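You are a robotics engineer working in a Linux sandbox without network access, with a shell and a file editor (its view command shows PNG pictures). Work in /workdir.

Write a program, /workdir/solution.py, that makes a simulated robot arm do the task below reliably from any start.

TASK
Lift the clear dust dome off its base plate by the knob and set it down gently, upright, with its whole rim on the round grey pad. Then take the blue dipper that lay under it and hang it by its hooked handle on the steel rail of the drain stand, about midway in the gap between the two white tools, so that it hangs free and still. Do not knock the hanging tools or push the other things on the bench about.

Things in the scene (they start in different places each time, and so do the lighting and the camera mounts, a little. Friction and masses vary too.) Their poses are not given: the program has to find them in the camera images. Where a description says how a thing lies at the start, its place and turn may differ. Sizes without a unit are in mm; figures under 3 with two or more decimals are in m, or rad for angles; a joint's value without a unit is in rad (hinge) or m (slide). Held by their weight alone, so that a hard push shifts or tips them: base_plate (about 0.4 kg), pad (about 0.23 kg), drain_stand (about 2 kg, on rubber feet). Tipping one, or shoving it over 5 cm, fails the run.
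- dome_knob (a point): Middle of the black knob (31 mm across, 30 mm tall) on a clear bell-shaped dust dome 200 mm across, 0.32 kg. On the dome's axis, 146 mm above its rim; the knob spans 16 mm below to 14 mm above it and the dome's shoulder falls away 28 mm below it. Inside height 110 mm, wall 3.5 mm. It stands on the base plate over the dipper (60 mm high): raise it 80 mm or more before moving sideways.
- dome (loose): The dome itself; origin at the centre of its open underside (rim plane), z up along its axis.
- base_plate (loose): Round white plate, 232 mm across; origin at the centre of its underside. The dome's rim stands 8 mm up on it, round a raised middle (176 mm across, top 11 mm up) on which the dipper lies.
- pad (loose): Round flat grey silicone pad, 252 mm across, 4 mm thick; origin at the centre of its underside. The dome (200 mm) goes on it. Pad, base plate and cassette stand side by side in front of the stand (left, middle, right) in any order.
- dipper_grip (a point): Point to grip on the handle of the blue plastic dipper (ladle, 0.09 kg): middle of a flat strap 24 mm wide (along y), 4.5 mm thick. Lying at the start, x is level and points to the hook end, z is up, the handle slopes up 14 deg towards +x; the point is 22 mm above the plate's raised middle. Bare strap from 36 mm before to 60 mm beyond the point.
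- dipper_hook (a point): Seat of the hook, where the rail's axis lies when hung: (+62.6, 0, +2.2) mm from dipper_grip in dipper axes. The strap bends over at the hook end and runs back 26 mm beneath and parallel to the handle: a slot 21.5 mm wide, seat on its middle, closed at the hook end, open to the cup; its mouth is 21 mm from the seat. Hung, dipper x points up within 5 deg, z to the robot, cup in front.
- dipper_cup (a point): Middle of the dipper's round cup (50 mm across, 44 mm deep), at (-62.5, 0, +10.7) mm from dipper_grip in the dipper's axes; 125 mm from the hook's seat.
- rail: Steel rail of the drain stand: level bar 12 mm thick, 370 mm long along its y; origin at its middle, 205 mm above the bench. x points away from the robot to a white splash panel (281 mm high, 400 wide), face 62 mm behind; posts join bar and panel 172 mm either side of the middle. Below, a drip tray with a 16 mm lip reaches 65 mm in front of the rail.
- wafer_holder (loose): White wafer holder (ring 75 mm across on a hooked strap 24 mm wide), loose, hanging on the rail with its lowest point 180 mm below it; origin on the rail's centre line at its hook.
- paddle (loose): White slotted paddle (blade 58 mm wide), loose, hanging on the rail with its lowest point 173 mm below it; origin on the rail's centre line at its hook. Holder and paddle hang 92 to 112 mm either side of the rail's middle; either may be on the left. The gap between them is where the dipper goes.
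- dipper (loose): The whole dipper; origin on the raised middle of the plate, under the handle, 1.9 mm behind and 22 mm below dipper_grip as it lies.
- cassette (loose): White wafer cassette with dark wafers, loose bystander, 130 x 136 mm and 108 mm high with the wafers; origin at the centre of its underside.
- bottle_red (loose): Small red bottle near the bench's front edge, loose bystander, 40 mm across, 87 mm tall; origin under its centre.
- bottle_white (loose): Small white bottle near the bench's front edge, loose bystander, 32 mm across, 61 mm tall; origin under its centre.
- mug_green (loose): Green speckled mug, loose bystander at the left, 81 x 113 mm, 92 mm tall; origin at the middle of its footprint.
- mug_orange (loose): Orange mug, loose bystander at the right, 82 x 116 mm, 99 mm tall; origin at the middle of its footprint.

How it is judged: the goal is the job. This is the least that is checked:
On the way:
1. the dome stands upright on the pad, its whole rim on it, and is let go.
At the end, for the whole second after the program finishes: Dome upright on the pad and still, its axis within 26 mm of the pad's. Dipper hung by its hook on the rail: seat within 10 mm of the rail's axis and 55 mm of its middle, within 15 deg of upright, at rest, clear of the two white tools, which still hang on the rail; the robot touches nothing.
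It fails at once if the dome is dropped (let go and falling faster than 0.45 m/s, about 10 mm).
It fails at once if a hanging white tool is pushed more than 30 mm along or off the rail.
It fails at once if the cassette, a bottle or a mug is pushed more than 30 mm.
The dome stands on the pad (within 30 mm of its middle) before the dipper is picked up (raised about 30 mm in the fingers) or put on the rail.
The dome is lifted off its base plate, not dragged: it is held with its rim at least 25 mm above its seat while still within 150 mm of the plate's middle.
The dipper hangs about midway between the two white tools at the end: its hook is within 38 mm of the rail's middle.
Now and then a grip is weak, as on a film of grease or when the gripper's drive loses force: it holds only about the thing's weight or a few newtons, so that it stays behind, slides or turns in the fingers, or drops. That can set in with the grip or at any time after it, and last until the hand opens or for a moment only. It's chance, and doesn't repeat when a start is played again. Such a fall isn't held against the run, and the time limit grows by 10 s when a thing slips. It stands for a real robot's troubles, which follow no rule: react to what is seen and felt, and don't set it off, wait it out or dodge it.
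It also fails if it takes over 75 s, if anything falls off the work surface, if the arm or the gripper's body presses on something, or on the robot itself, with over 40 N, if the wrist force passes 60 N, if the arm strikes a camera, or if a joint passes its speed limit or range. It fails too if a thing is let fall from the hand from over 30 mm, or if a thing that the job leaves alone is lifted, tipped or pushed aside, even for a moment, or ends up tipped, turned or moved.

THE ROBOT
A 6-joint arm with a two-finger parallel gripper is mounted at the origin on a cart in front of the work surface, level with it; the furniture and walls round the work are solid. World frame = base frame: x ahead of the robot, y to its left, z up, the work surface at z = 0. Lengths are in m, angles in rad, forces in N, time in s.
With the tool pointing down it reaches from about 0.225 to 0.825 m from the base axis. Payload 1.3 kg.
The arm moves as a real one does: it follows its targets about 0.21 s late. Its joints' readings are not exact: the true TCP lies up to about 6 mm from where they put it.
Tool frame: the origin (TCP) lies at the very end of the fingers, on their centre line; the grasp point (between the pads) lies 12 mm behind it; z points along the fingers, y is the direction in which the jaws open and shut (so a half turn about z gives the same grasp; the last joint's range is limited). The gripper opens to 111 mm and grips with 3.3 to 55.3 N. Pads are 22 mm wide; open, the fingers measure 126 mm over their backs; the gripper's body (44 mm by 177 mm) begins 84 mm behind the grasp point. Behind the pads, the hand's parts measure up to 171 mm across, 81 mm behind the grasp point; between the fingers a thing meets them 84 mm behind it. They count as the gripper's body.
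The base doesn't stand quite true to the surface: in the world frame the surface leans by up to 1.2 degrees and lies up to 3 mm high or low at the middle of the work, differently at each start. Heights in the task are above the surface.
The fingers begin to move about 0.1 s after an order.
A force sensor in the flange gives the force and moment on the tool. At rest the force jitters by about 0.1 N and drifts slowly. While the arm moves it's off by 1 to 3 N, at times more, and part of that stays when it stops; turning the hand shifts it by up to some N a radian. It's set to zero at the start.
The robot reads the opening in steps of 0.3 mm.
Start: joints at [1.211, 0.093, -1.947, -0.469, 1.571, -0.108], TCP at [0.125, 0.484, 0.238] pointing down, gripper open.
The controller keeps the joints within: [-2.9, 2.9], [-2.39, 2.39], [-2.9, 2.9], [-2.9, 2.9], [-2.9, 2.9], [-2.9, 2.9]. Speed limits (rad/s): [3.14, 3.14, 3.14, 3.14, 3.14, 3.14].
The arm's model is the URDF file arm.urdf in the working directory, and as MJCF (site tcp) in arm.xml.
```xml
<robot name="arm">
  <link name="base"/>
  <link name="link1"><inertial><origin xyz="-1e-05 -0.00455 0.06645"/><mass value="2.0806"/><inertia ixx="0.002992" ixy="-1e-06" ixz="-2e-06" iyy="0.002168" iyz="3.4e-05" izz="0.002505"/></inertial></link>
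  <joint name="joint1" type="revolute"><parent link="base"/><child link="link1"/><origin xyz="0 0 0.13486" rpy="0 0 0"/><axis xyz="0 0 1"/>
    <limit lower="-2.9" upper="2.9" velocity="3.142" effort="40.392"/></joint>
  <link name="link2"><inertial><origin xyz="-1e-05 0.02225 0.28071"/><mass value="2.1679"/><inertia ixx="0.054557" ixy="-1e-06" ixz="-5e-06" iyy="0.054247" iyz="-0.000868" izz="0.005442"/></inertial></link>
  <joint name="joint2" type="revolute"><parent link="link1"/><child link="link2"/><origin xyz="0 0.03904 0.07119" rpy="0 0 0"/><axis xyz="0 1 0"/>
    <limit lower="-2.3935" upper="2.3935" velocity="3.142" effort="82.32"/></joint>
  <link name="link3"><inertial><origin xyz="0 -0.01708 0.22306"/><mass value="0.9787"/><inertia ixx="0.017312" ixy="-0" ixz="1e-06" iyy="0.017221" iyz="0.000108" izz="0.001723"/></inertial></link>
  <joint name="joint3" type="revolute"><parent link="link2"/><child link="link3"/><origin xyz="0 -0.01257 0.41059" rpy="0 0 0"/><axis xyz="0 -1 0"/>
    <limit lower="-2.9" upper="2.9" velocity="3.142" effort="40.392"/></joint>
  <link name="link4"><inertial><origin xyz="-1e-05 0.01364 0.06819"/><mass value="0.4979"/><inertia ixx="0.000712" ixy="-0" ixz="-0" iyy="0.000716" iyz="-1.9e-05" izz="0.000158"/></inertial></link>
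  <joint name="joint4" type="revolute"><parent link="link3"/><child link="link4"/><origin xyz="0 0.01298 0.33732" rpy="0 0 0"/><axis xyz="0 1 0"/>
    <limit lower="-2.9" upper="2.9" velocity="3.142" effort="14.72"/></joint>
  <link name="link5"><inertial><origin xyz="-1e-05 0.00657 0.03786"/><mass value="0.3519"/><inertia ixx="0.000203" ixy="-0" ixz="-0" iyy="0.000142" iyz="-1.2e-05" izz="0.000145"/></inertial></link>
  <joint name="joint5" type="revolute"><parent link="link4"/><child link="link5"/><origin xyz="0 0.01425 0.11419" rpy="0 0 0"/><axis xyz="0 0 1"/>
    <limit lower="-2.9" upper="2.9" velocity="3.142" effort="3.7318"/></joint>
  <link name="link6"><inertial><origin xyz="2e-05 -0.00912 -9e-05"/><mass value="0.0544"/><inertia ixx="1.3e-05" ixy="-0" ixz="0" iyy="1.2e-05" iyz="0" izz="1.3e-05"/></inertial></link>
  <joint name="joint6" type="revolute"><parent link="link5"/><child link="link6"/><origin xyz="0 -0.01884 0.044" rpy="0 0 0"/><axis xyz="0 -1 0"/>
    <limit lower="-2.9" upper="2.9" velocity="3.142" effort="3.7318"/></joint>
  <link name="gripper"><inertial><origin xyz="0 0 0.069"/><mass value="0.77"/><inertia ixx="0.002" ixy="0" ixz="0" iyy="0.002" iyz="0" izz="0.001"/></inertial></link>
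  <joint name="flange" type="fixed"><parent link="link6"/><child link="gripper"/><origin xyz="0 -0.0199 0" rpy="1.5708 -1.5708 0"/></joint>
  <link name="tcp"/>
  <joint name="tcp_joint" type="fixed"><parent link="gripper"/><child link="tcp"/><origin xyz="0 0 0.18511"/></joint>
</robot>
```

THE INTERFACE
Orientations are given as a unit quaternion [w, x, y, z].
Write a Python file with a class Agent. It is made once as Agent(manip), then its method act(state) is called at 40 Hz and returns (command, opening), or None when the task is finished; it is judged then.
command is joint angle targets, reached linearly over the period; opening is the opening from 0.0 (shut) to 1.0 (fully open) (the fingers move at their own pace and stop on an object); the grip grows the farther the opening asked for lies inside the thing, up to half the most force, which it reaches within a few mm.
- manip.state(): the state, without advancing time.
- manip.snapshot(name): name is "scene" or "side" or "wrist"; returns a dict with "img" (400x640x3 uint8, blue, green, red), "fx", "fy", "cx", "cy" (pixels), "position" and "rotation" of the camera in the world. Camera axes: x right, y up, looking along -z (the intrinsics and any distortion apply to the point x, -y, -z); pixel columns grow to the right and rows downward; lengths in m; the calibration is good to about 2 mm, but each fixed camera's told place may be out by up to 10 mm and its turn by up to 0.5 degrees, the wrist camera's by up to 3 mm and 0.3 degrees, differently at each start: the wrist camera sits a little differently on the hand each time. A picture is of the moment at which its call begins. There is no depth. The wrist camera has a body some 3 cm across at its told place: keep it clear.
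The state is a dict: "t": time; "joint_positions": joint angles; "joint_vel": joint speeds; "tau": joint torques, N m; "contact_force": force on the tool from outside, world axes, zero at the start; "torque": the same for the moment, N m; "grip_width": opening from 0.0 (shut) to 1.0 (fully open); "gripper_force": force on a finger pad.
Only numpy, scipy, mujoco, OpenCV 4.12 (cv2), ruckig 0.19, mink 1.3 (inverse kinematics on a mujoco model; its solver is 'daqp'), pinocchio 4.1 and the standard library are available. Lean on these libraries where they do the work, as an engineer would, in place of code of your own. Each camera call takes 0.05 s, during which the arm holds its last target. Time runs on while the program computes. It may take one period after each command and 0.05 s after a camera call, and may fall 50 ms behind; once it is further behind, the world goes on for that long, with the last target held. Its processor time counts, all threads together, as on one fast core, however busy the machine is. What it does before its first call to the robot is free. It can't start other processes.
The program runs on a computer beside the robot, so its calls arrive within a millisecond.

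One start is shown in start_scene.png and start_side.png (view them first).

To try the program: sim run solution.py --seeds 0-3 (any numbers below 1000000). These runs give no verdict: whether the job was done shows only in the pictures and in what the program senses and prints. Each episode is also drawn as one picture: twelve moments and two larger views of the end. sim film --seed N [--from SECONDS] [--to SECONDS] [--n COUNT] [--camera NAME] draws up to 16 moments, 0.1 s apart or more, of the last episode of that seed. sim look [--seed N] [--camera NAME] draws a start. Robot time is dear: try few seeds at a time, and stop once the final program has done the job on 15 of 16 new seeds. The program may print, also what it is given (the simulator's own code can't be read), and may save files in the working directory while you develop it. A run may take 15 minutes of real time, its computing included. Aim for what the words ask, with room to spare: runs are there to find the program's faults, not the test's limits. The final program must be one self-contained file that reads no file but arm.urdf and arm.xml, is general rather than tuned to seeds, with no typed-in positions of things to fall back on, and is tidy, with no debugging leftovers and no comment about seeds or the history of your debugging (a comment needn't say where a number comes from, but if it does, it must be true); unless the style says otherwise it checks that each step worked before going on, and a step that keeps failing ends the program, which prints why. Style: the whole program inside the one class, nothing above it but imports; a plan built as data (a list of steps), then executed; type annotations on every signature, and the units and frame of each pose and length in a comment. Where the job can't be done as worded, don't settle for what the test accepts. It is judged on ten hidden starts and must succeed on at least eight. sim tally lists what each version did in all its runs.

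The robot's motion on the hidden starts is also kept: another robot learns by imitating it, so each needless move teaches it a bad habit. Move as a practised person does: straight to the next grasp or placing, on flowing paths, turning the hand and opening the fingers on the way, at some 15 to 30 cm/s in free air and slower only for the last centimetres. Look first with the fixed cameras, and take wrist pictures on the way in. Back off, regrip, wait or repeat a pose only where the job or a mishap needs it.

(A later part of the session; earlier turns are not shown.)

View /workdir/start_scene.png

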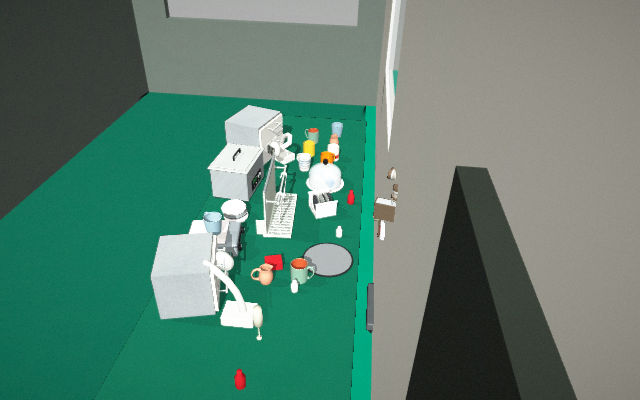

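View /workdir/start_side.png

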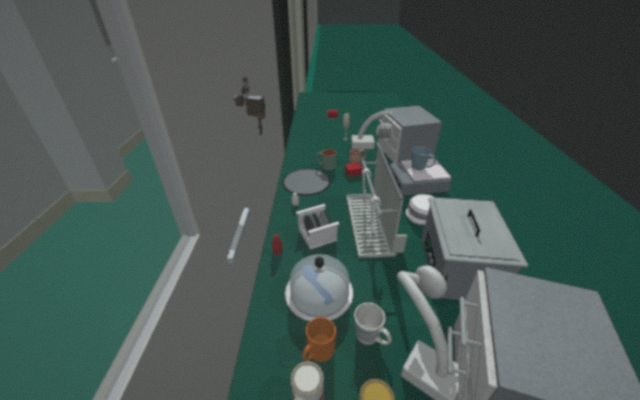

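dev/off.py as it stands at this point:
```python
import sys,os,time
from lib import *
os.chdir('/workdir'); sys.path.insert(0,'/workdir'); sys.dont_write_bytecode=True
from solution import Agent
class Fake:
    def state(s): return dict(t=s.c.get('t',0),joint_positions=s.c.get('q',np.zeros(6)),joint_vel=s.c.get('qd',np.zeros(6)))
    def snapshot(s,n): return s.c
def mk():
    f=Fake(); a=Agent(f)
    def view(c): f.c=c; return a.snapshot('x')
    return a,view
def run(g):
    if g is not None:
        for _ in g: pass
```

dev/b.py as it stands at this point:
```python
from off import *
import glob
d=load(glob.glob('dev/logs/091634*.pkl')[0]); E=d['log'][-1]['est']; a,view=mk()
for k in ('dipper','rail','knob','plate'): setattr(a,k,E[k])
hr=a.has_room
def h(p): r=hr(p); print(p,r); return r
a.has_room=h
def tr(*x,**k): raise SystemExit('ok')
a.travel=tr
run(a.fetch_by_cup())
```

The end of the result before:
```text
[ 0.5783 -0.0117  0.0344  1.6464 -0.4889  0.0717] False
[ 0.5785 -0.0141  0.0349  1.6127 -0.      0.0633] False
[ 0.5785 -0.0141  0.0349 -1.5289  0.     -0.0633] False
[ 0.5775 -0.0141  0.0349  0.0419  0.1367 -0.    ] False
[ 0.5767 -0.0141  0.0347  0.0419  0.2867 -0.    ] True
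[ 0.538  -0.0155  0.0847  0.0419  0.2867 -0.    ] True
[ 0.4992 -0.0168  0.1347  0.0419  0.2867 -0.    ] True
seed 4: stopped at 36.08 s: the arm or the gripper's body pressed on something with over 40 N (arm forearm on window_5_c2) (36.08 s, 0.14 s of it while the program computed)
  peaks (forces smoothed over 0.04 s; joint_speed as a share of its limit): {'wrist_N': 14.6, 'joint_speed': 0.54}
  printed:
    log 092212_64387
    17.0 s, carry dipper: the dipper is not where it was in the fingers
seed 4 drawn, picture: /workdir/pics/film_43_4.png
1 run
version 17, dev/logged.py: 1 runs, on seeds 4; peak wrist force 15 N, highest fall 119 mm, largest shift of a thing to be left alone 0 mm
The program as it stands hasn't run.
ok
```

```bash
cd /workdir/dev; python3 rep.py 092212 17 40 | tail -32 | cut -c1-90
```

View /workdir/pics/film_43_4.png

View /workdir/dev/o.png

```text
11.94 grip dipper    hand[ 0.418 -0.037  0.219 -0.195 -0.119] ---- dip[ 0.4126 -0.3419  0.
12.22 grip dipper    hand[ 0.417 -0.111  0.217 -0.422 -0.189] ---- dip[ 0.4126 -0.3419  0.
12.49 grip dipper    hand[ 0.415 -0.182  0.214 -0.647 -0.259] ---- dip[ 0.4126 -0.3419  0.
12.77 grip dipper    hand[ 0.414 -0.254  0.211 -0.872 -0.329] ---- dip[ 0.4126 -0.3419  0.
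13.04 grip dipper    hand[ 0.41  -0.319  0.206 -1.073 -0.387] -d-- dip[ 0.4108 -0.3381  0.
13.32 grip dipper    hand[ 0.413 -0.344  0.174 -1.146 -0.405] -d-- dip[ 0.4107 -0.3377  0.
13.59 grip dipper    hand[ 0.412 -0.344  0.121 -1.183 -0.411] -d-- dip[ 0.411  -0.3381  0.
13.87 grip dipper    hand[ 0.411 -0.342  0.079 -1.197 -0.412] -d-- dip[ 0.4111 -0.3384  0.
14.59 carry dipper   hand[ 0.411 -0.339  0.04  -1.199 -0.418] ---- held[ 0.0009 -0.0028  0
14.87 carry dipper   hand[ 0.411 -0.339  0.04  -1.199 -0.418] ---- held[ 0.0009 -0.0028  0
15.14 carry dipper   hand[ 0.408 -0.335  0.066 -1.2   -0.434] ---- held[ 0.0008 -0.0028  0
15.67 carry dipper   hand[ 0.413 -0.329  0.185 -1.177 -0.409] ---- held[ 0.0008 -0.0029  0
16.19 carry dipper   hand[ 0.455 -0.23   0.227 -0.889 -0.159] ---- held[ 0.0009 -0.0027  0
16.62 carry dipper   hand[ 0.497 -0.124  0.241 -0.591  0.093] ---- held[ 0.0008 -0.0026  0
16.89 carry dipper   hand[ 0.522 -0.056  0.253 -0.405  0.261] ---- held[ 0.0008 -0.0026  0
17.92 carry dipper   hand[ 0.549  0.011  0.264 -0.204  0.447] ---- held[ 0.0008 -0.0026  0
18.07 carry dipper   hand[ 0.549  0.01   0.264 -0.206  0.447] ---- held[ 0.0008 -0.0026  0
19.04 carry dipper   hand[ 0.603 -0.028  0.259 -0.08   0.065] ---- held[ 0.0008 -0.0026  0
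19.82 carry dipper   hand[ 0.604 -0.031  0.263 -0.042  0.089] -d-- held[ 0.0008 -0.0026  0
20.09 carry dipper   hand[ 0.584 -0.023  0.265 -0.02   0.237] -d-- held[ 0.0008 -0.0026  0
20.37 carry dipper   hand[ 0.578 -0.019  0.243 -0.01   0.296] -d-- held[ 0.0008 -0.0026  0
20.64 carry dipper   hand[ 0.579 -0.016  0.188 -0.009  0.35 ] -d-- held[ 0.0008 -0.0026  0
20.92 carry dipper   hand[ 0.579 -0.015  0.125 -0.023  0.432] -d-- held[ 0.0008 -0.0026  0
21.19 carry dipper   hand[ 0.579 -0.019  0.071 -0.023  0.476] -d-- held[ 0.0008 -0.0026  0
21.47 carry dipper   hand[ 0.573 -0.017  0.046 -0.007  0.419] -d-- held[ 0.0008 -0.0026  0
28.59 carry dipper   hand[ 0.375 -0.312  0.241 -0.695  0.346] ---- held[ 0.0008 -0.0026  0
29.47 carry dipper   hand[ 0.402 -0.363  0.267 -0.734  0.075] ---- held[ 0.0008 -0.0026  0
31.34 carry dipper   hand[ 0.385 -0.332  0.276  0.541 -0.384] -d-- held[ 0.0008 -0.0026  0
31.62 carry dipper   hand[ 0.383 -0.321  0.277  0.774 -0.451] -d-- held[ 0.0008 -0.0026  0
31.89 carry dipper   hand[ 0.385 -0.316  0.252  0.851 -0.402] -d-- held[ 0.0008 -0.0026  0
32.17 carry dipper   hand[ 0.382 -0.319  0.201  0.875 -0.215] -d-- held[ 0.0008 -0.0026  0
32.44 carry dipper   hand[ 0.38  -0.324  0.149  0.875 -0.105] -d-- held[ 0.0008 -0.0026  0
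```

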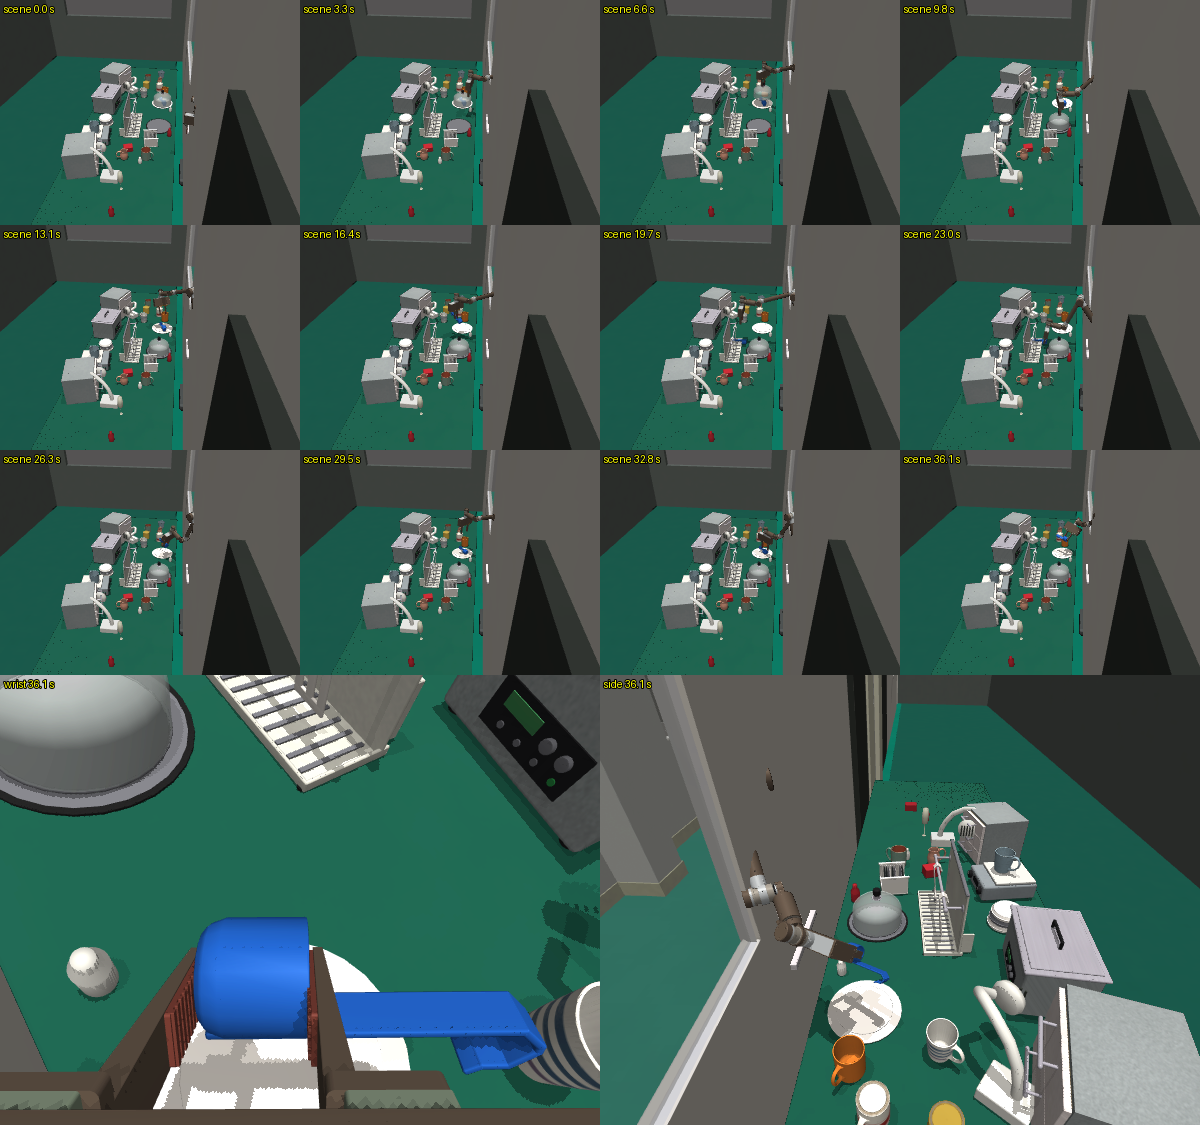

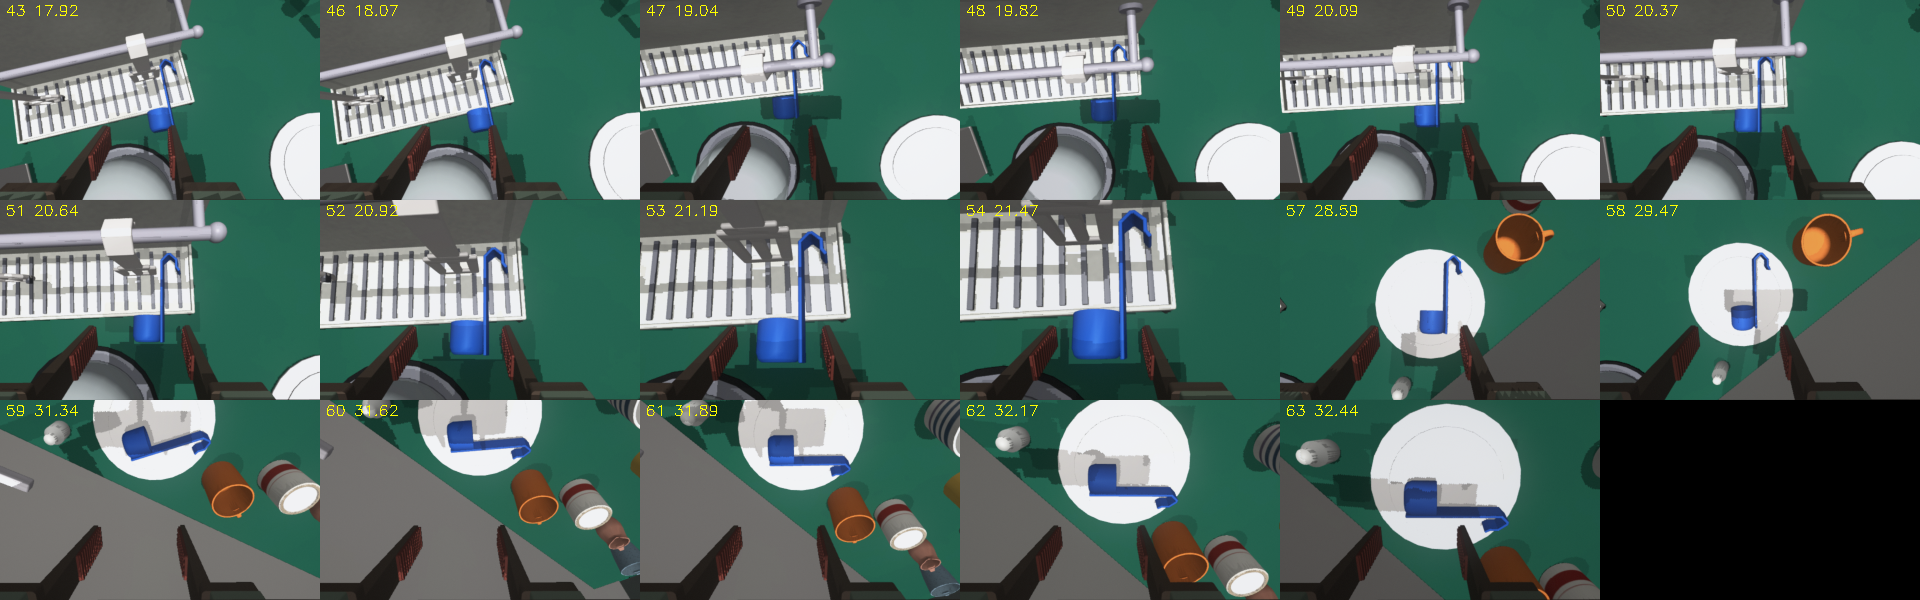

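```bash
cd /workdir/dev; cat > b.py <<'E'
from off import *
import glob
d=load(glob.glob('dev/logs/092212*.pkl')[0]); L=d['log']; a,view=mk()
for l in L[-30::5]+[L[-1]]:
    a.arm.update(l['joint_positions']); print(round(l['t'],2),[a.arm.data.body(f'link{n}').xpos.round(3) for n in (3,4,5,6)],a.pose(a.hand_at(l['joint_positions'])))
P=d['pics']; print([(c['name'],c['position']) for c in P[:2]])
cv2.imwrite('dev/o.png',np.vstack([cv2.resize(c['img'],None,fx=2,fy=2) for c in P[:2]]))
E
python3 b.py; cat mock.py
```

View /workdir/dev/o.png

```text
35.34 [array([ 0.05 , -0.015,  0.614]), array([ 0.25 , -0.207,  0.421]), array([ 0.339, -0.279,  0.426]), array([ 0.37 , -0.312,  0.41 ])] [ 0.3792 -0.3148  0.2168  0.9105  0.0154 -0.0464]
35.47 [array([ 0.047, -0.014,  0.615]), array([ 0.237, -0.214,  0.421]), array([ 0.322, -0.291,  0.427]), array([ 0.353, -0.324,  0.411])] [ 0.3777 -0.3166  0.2197  0.9379  0.1066 -0.0792]
35.59 [array([ 0.045, -0.015,  0.615]), array([ 0.222, -0.224,  0.418]), array([ 0.303, -0.306,  0.422]), array([ 0.334, -0.339,  0.406])] [ 0.3771 -0.3158  0.2195  0.9697  0.2287 -0.1173]
35.72 [array([ 0.044, -0.018,  0.615]), array([ 0.208, -0.236,  0.415]), array([ 0.284, -0.322,  0.417]), array([ 0.314, -0.355,  0.4  ])] [ 0.3767 -0.3155  0.2217  1.0054  0.3565 -0.1644]
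35.84 [array([ 0.045, -0.023,  0.614]), array([ 0.195, -0.248,  0.413]), array([ 0.265, -0.339,  0.408]), array([ 0.296, -0.371,  0.389])] [ 0.3749 -0.3147  0.2225  1.0463  0.4877 -0.21  ]
35.97 [array([ 0.047, -0.031,  0.614]), array([ 0.185, -0.261,  0.409]), array([ 0.251, -0.354,  0.392]), array([ 0.281, -0.385,  0.371])] [ 0.3709 -0.3114  0.2172  1.0799  0.6105 -0.2334]
36.07 [array([ 0.05 , -0.037,  0.613]), array([ 0.188, -0.266,  0.408]), array([ 0.253, -0.358,  0.382]), array([ 0.283, -0.387,  0.358])] [ 0.3807 -0.2973  0.2184  1.1443  0.7171 -0.2744]
[('scene', array([0.3188, 2.127 , 1.5016])), ('side', array([ 0.5367, -1.003 ,  0.9361]))]
from off import *
from collections import deque
import io,contextlib
from multiprocessing import Pool
class World:
    def __init__(s): s.t=0; s.q=np.array([1.211,0.093,-1.947,-0.469,1.571,-0.108]); s.buf=deque([s.q]*4,maxlen=4); s.w=.111; s.qd=np.zeros(6); s.obj=0; s.fz=0; s.o=deque([.111]*4,maxlen=4)
    def state(s): return dict(t=s.t,joint_positions=s.q,joint_vel=s.qd,contact_force=np.array([0,0,s.fz]),grip_width=s.w/.111,gripper_force=float(np.clip((s.obj-s.o[0])*27000,0,27)) if s.w<=s.obj+1e-6 else 0)
    def step(s,c,o):
        s.buf.append(c); s.qd=(s.buf[0]-s.q)/.135; s.q=s.q+s.qd*.025; s.t+=.025; s.o.append(o*.111); s.w=max(s.obj,s.w+np.clip(s.o[0]-s.w,-.004,.004))
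def nop(s,v=None):
    for k in s.seen: s.seen[k]=s.now()
    yield
class A(Agent):
    watch_dome=watch_carry=watch_dipper=watch_held=watch_hook=nop
    def watch_knob(s,v): s.knob=s.pad+[0,0,.146]; yield from nop(s)
    def survey(s): yield
    def snapshot(s,n): return None
    def hanging_tilt(s,v): yield; return 1.6
def seg(a,b,n=8): return np.linspace(a,b,n)
def one(seed):
    r=np.random.default_rng(seed)
    while True:
        rail=[r.uniform(.645,.715),r.uniform(-.13,.13),.205,r.uniform(-.12,.12),0,0]; F=Agent.frame(rail); o=r.permutation(3)
        slot=lambda i:np.array([r.uniform(.37,.57),r.uniform(-.13,.1) if i==1 else (1-i)*r.uniform(.19,.43),0]); pl,pd=slot(o[0]),slot(o[1])
        def gap(p): x,y=(np.linalg.inv(F)@np.r_[p,1])[:2]; return np.hypot(max(-.065-x,0),max(abs(y)-.2,0))
        if gap(pl)>.116+.02 and gap(pd)>.126+.02 and np.linalg.norm(pl-pd)>.265: break
    w=World(); a=A(w); a.rail=F; a.plate=pl; a.knob=pl+[0,0,.154]; a.pad=pd+[0,0,.004]; hd=r.uniform(-1.7,1.7); a.dipper=a.frame([*pl[:2],.033,hd,0,0])
    step=['']
    def wrap(st):
        def run(): step[0]=st.name; yield from st.run()
        return st._replace(run=run)
    a.plan=[wrap(x) for x in a.plan]; res={}
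    def put(k,v): res[k]=min(res.get(k,(9,))[0:2],(float(np.min(v)),step[0]))
    Fi=np.linalg.inv(F); an=np.linspace(0,6.28,24); circ=np.c_[np.cos(an),np.sin(an),0*an]
    body=np.array([(x,y,z) for x in(-.022,.022) for y in np.linspace(-.0885,.0885,9) for z in(.084,.11,.14,.17)]); dip=np.vstack(a.dipper_shape)
    def ddome(P,c):
        rr=np.hypot(*(P[:,:2]-c[:2]).T); z=P[:,2]-c[2]
        return np.minimum(np.hypot(np.maximum(rr-.055,0),np.maximum(z-.073,0))-.045,np.hypot(np.maximum(rr-.0155,0),np.maximum(z-.16,0)))
    def dstand(P,tools=True):
        x,y,z=(P@Fi[:3,:3].T+Fi[:3,3]).T; y=abs(y); box=lambda a,b,c:np.sqrt(np.maximum(a,0)**2+np.maximum(b,0)**2+np.maximum(c,0)**2)
        D=[box(.062-x,y-.2,z-.076),box(abs(x)-.016,abs(y-.102)-.022,z-.013),box(abs(x)-.006,abs(y-.102)-.048,z+.1)]
        if tools: D.append(np.sqrt(x*x+z*z+np.maximum(y-.19,0)**2)-.007)
        return np.min(D,0)
    lamp=np.vstack([seg([.711,-.437,.224],[.808,-.398,.155]),seg([.711,-.437,.224],[.75,-.6,.08])]); lr=np.r_[[.02]*6,.05,.05,[.02]*8]
    out=io.StringIO()
    with contextlib.redirect_stdout(out):
      while w.t<60:
        c=a.act(w.state())
        if c is None: break
        s=step[0]; w.obj=.03 if 'dome' in s else .024; w.step(*c); H=a.hand_at(w.q); X=a.arm.data.xpos; T=lambda P,H=H:np.atleast_2d(P)@H[:3,:3].T+H[:3,3]
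        w.fz=10 if s=='set dome on pad' and H[2,3]<.148 and np.linalg.norm(H[:2,3]-pd[:2])<.02 else 0
        ax=a.arm.data.xaxis[3]*.05
        G={'cam':(T([.085,-.019,.153]),.018),'body':(T(body),0),'arm':(np.vstack([seg(X[3],X[4],14),seg(X[4],X[5]),seg(X[4]-ax,X[4]+ax),T(seg([0,0,.17],[0,0,.25]))]),.027)}
        fing=T([(x,y*(w.w/2+k),z) for x in(-.011,.011) for y in(-1,1) for k in(0,.008) for z in(-.012,0,.02,.05)])
        if s in('carry dipper','hook dipper'): G['dipper']=(T(dip,H@a.held),0)
        if s=='set dome on pad': G['dome']=(T(np.vstack([circ*rr+[0,0,z-.144] for rr,z in((.1,0),(.1,.07),(.085,.1),(.05,.118))])),0)
        G['fingers']=(fing,0)
        for k,(P,rad) in G.items():
            put(k+'-stand',dstand(P,not(k=='dipper' and s=='hook dipper'))-rad); put(k+'-lamp',np.linalg.norm(P[:,None]-lamp,axis=2)-lr-rad)
            if 'dipper' in s: put(k+'-dome',ddome(P,a.pad)-rad)
            o_=(np.hypot(*(P[:,:2]-pl[:2]).T)>.125-rad)&((P@Fi[0,:3]+Fi[0,3]<-.075-rad)|(abs(P@Fi[1,:3]+Fi[1,3])>.21))&((np.hypot(*(P[:,:2]-pd[:2]).T)>.13)|(k!='dome'))
            if o_.any(): put(k+'-level',P[o_,2]-rad-.108)
        put('joint range',np.array([2.9,2.39,2.9,2.9,2.9,2.9])-abs(w.q)); put('joint speed',3.14-abs(w.qd))
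    return res,(seed,pl[:2].round(2),pd[:2].round(2),np.round(rail,2)[[0,1,3]],round(np.degrees(hd)),round(np.degrees(a.hang_tilt))),out.getvalue()
if __name__=='__main__':
    R=Pool(4).map(one,range(int(sys.argv[1])))
    print([x[2] for x in R if not x[2].startswith('Done')][:3])
    for k in sorted(R[0][0]):
        v=sorted((x[0][k],i) for i,x in enumerate(R) if k in x[0]); print(f'{k:14}',np.round([v[0][0][0],v[len(v)//50][0][0],v[len(v)//10][0][0]],3),v[0][0][1],*R[v[0][1]][1])
```

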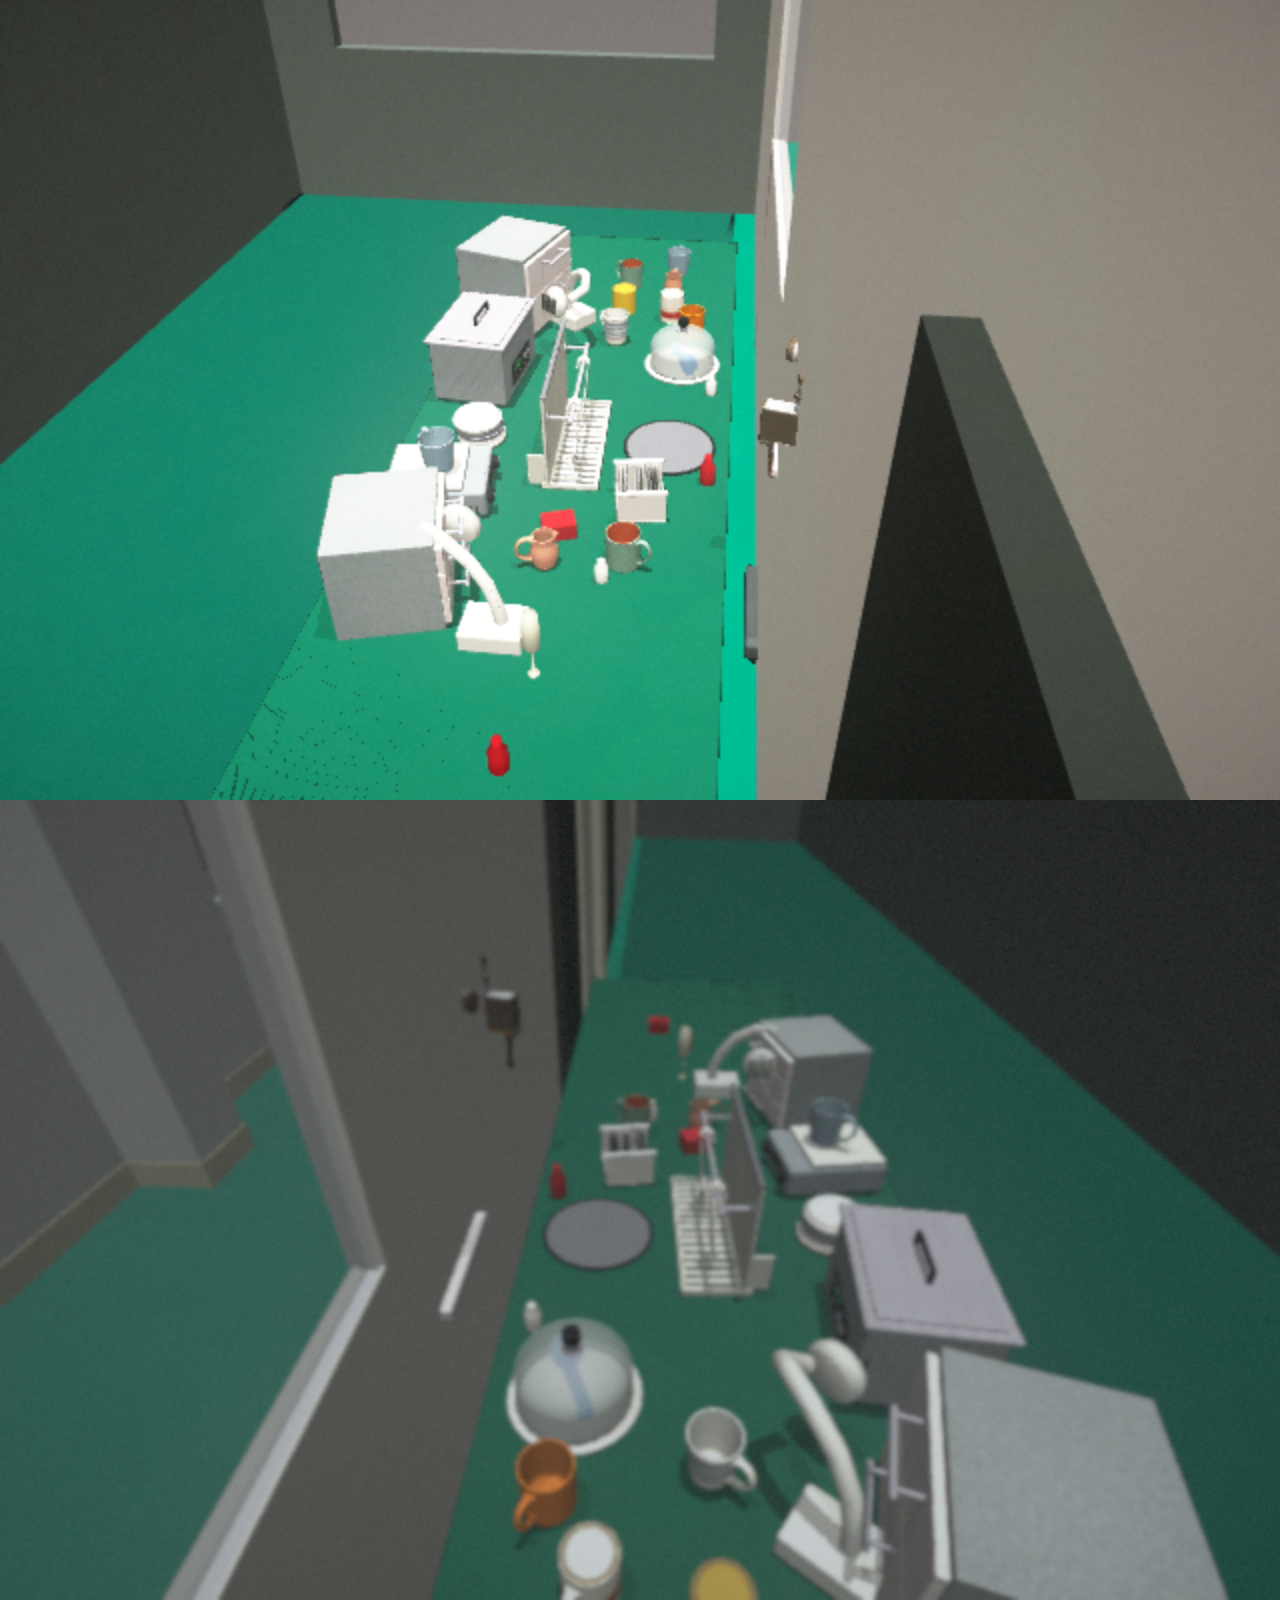

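```bash
cd /workdir/dev; cat > b.py <<'E'
from off import *
import glob
d=load(glob.glob('dev/logs/092212*.pkl')[0]); P=d['pics']
def ray(c,uv): return np.array([(uv[0]-c['cx'])/c['fx'],(uv[1]-c['cy'])/c['fy'],1])@camR(c).T
def tri(u0,u1):
    r0,r1=ray(P[0],u0),ray(P[1],u1); s=np.linalg.lstsq(np.c_[r0,-r1],P[1]['position']-P[0]['position'],rcond=None)[0]
    return P[0]['position']+s[0]*r0,P[1]['position']+s[1]*r1
print(tri((390.5,149),(192,234)))
for x in (.13,.14,.15,.16):
  print(x,[ (P[1]['position']+ray(P[1],u)*(x-P[1]['position'][0])/ray(P[1],u)[0]).round(3) for u in ((192,234),(122,0),(175,234),(242,206),(223,257))])
for lg in sorted(glob.glob('dev/logs/*.pkl')):
    L=load(lg)['log']; a,view=mk(); m=[]
    for l in L[::2]+[L[-1]]:
        a.arm.update(l['joint_positions']); X=a.arm.data.xpos; ax=a.arm.data.xaxis[3]*.05
        S=np.vstack([np.linspace(X[3],X[4],14),np.linspace(X[4]-ax,X[4]+ax,5),np.linspace(X[4],X[5],5)])
        m.append((np.hypot(np.maximum(S[:,0]-.15,0),np.maximum(S[:,1]+.3,0)).min().round(3),l['step']))
    print(lg[9:-4],min(m),L[-1]['est']['plate'][:2],L[-1]['est']['pad'][:2])
E
python3 b.py; cat ../arm.xml | head -60
```

```text
(array([ 0.1343, -0.3214,  0.2745]), array([ 0.1342, -0.3214,  0.2745]))
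0.13 [array([ 0.13 , -0.314,  0.268]), array([ 0.13 , -0.292,  0.875]), array([ 0.13 , -0.394,  0.343]), array([ 0.13 ,  0.182, -0.018]), array([ 0.13 , -0.152, -0.013])]
0.14 [array([ 0.14 , -0.331,  0.284]), array([ 0.14 , -0.31 ,  0.876]), array([ 0.14 , -0.409,  0.358]), array([0.14 , 0.153, 0.006]), array([ 0.14 , -0.173,  0.01 ])]
0.15 [array([ 0.15 , -0.348,  0.3  ]), array([ 0.15 , -0.327,  0.878]), array([ 0.15 , -0.424,  0.372]), array([0.15 , 0.124, 0.029]), array([ 0.15 , -0.194,  0.033])]
0.16 [array([ 0.16 , -0.365,  0.317]), array([ 0.16 , -0.344,  0.879]), array([ 0.16 , -0.439,  0.387]), array([0.16 , 0.095, 0.052]), array([ 0.16 , -0.215,  0.057])]
083549_83589 (np.float64(0.196), 'grip dome') [ 0.5015 -0.2607] [0.432  0.1846]
084019_14211 (np.float64(0.107), 'grip dome') [ 0.4174 -0.3434] [ 0.47 -0.05]
084019_42041 (np.float64(0.133), 'grip dipper') [0.4708 0.0278] [ 0.4199 -0.2695]
084019_56094 (np.float64(0.282), 'set dome on pad') [0.4782 0.2885] [0.4336 0.0015]
084019_93940 (np.float64(0.254), 'grip dome') [ 0.4578 -0.0633] [0.4424 0.2857]
084639_26858 (np.float64(0.162), 'grip dipper') [ 0.5525 -0.3013] [0.4224 0.2118]
084639_64387 (np.float64(0.103), 'grip dome') [ 0.4128 -0.3424] [0.4189 0.0906]
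084639_88444 (np.float64(0.112), 'set dome on pad') [0.5034 0.3274] [ 0.3947 -0.2805]
084639_98744 (np.float64(0.157), 'grip dome') [ 0.4105 -0.2072] [0.4155 0.2734]
084808_41520 (np.float64(0.11), 'grip dome') [ 0.4478 -0.4217] [0.418  0.3233]
084808_53818 (np.float64(0.134), 'set dome on pad') [0.5308 0.2453] [ 0.4372 -0.3033]
084808_58679 (np.float64(0.224), 'grip dipper') [ 0.4662 -0.082 ] [0.4167 0.384 ]
084808_77144 (np.float64(0.197), 'grip dipper') [0.4439 0.0311] [ 0.5124 -0.2823]
090103_77144 (np.float64(0.196), 'set dome on pad') [0.443  0.0313] [ 0.5123 -0.2821]
090550_77144 (np.float64(0.196), 'check dome') [0.4432 0.0312] [ 0.5123 -0.2821]
090958_26858 (np.float64(0.073), 'carry dipper') [ 0.5537 -0.3026] [0.4221 0.2124]
091142_64387 (np.float64(0.103), 'grip dome') [ 0.4125 -0.342 ] [0.4187 0.0908]
091252_66354 (np.float64(0.083), 'grip dome') [ 0.4002 -0.3332] [0.4699 0.3865]
091524_26858 (np.float64(0.198), 'grip dome') [ 0.5536 -0.3022] [0.4222 0.2123]
091634_64387 (np.float64(0.103), 'grip dome') [ 0.4125 -0.342 ] [0.4187 0.0908]
091902_26858 (np.float64(0.188), 'carry dipper') [ 0.5536 -0.3026] [0.422  0.2122]
092212_64387 (np.float64(0.01), 'carry dipper') [ 0.4126 -0.3419] [0.4187 0.0908]
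<mujoco model="arm">
  <compiler angle="radian" eulerseq="XYZ"/>
  <worldbody>
    <body name="link1" pos="0 0 0.13486" euler="0 0 0">
      <joint name="joint1" axis="0 0 1" range="-2.9 2.9" armature="0.194"/>
      <inertial pos="-1e-05 -0.00455 0.06645" mass="2.0806" fullinertia="0.002992 0.002168 0.002505 -1e-06 -2e-06 3.4e-05"/>
      <body name="link2" pos="0 0.03904 0.07119" euler="0 0 0">
        <joint name="joint2" axis="0 1 0" range="-2.3935 2.3935" armature="0.366"/>
        <inertial pos="-1e-05 0.02225 0.28071" mass="2.1679" fullinertia="0.054557 0.054247 0.005442 -1e-06 -5e-06 -0.000868"/>
        <body name="link3" pos="0 -0.01257 0.41059" euler="0 0 0">
          <joint name="joint3" axis="0 -1 0" range="-2.9 2.9" armature="0.109"/>
          <inertial pos="0 -0.01708 0.22306" mass="0.9787" fullinertia="0.017312 0.017221 0.001723 -0 1e-06 0.000108"/>
          <body name="link4" pos="0 0.01298 0.33732" euler="0 0 0">
            <joint name="joint4" axis="0 1 0" range="-2.9 2.9" armature="0.0262"/>
            <inertial pos="-1e-05 0.01364 0.06819" mass="0.4979" fullinertia="0.000712 0.000716 0.000158 -0 -0 -1.9e-05"/>
            <body name="link5" pos="0 0.01425 0.11419" euler="0 0 0">
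              <joint name="joint5" axis="0 0 1" range="-2.9 2.9" armature="0.00687"/>
              <inertial pos="-1e-05 0.00657 0.03786" mass="0.3519" fullinertia="0.000203 0.000142 0.000145 -0 -0 -1.2e-05"/>
              <body name="link6" pos="0 -0.01884 0.044" euler="0 0 0">
                <joint name="joint6" axis="0 -1 0" range="-2.9 2.9" armature="0.00334"/>
                <inertial pos="2e-05 -0.00912 -9e-05" mass="0.0544" fullinertia="1.3e-05 1.2e-05 1.3e-05 -0 0 0"/>
                <body name="gripper" pos="0 -0.0199 0" euler="1.5708 -1.5708 0">
                  <inertial pos="0 0 0.069" mass="0.77" diaginertia="0.002 0.002 0.001"/>
                  <site name="tcp" pos="0 0 0.18511"/>
                </body>
              </body>
            </body>
          </body>
        </body>
      </body>
    </body>
  </worldbody>
</mujoco>
```

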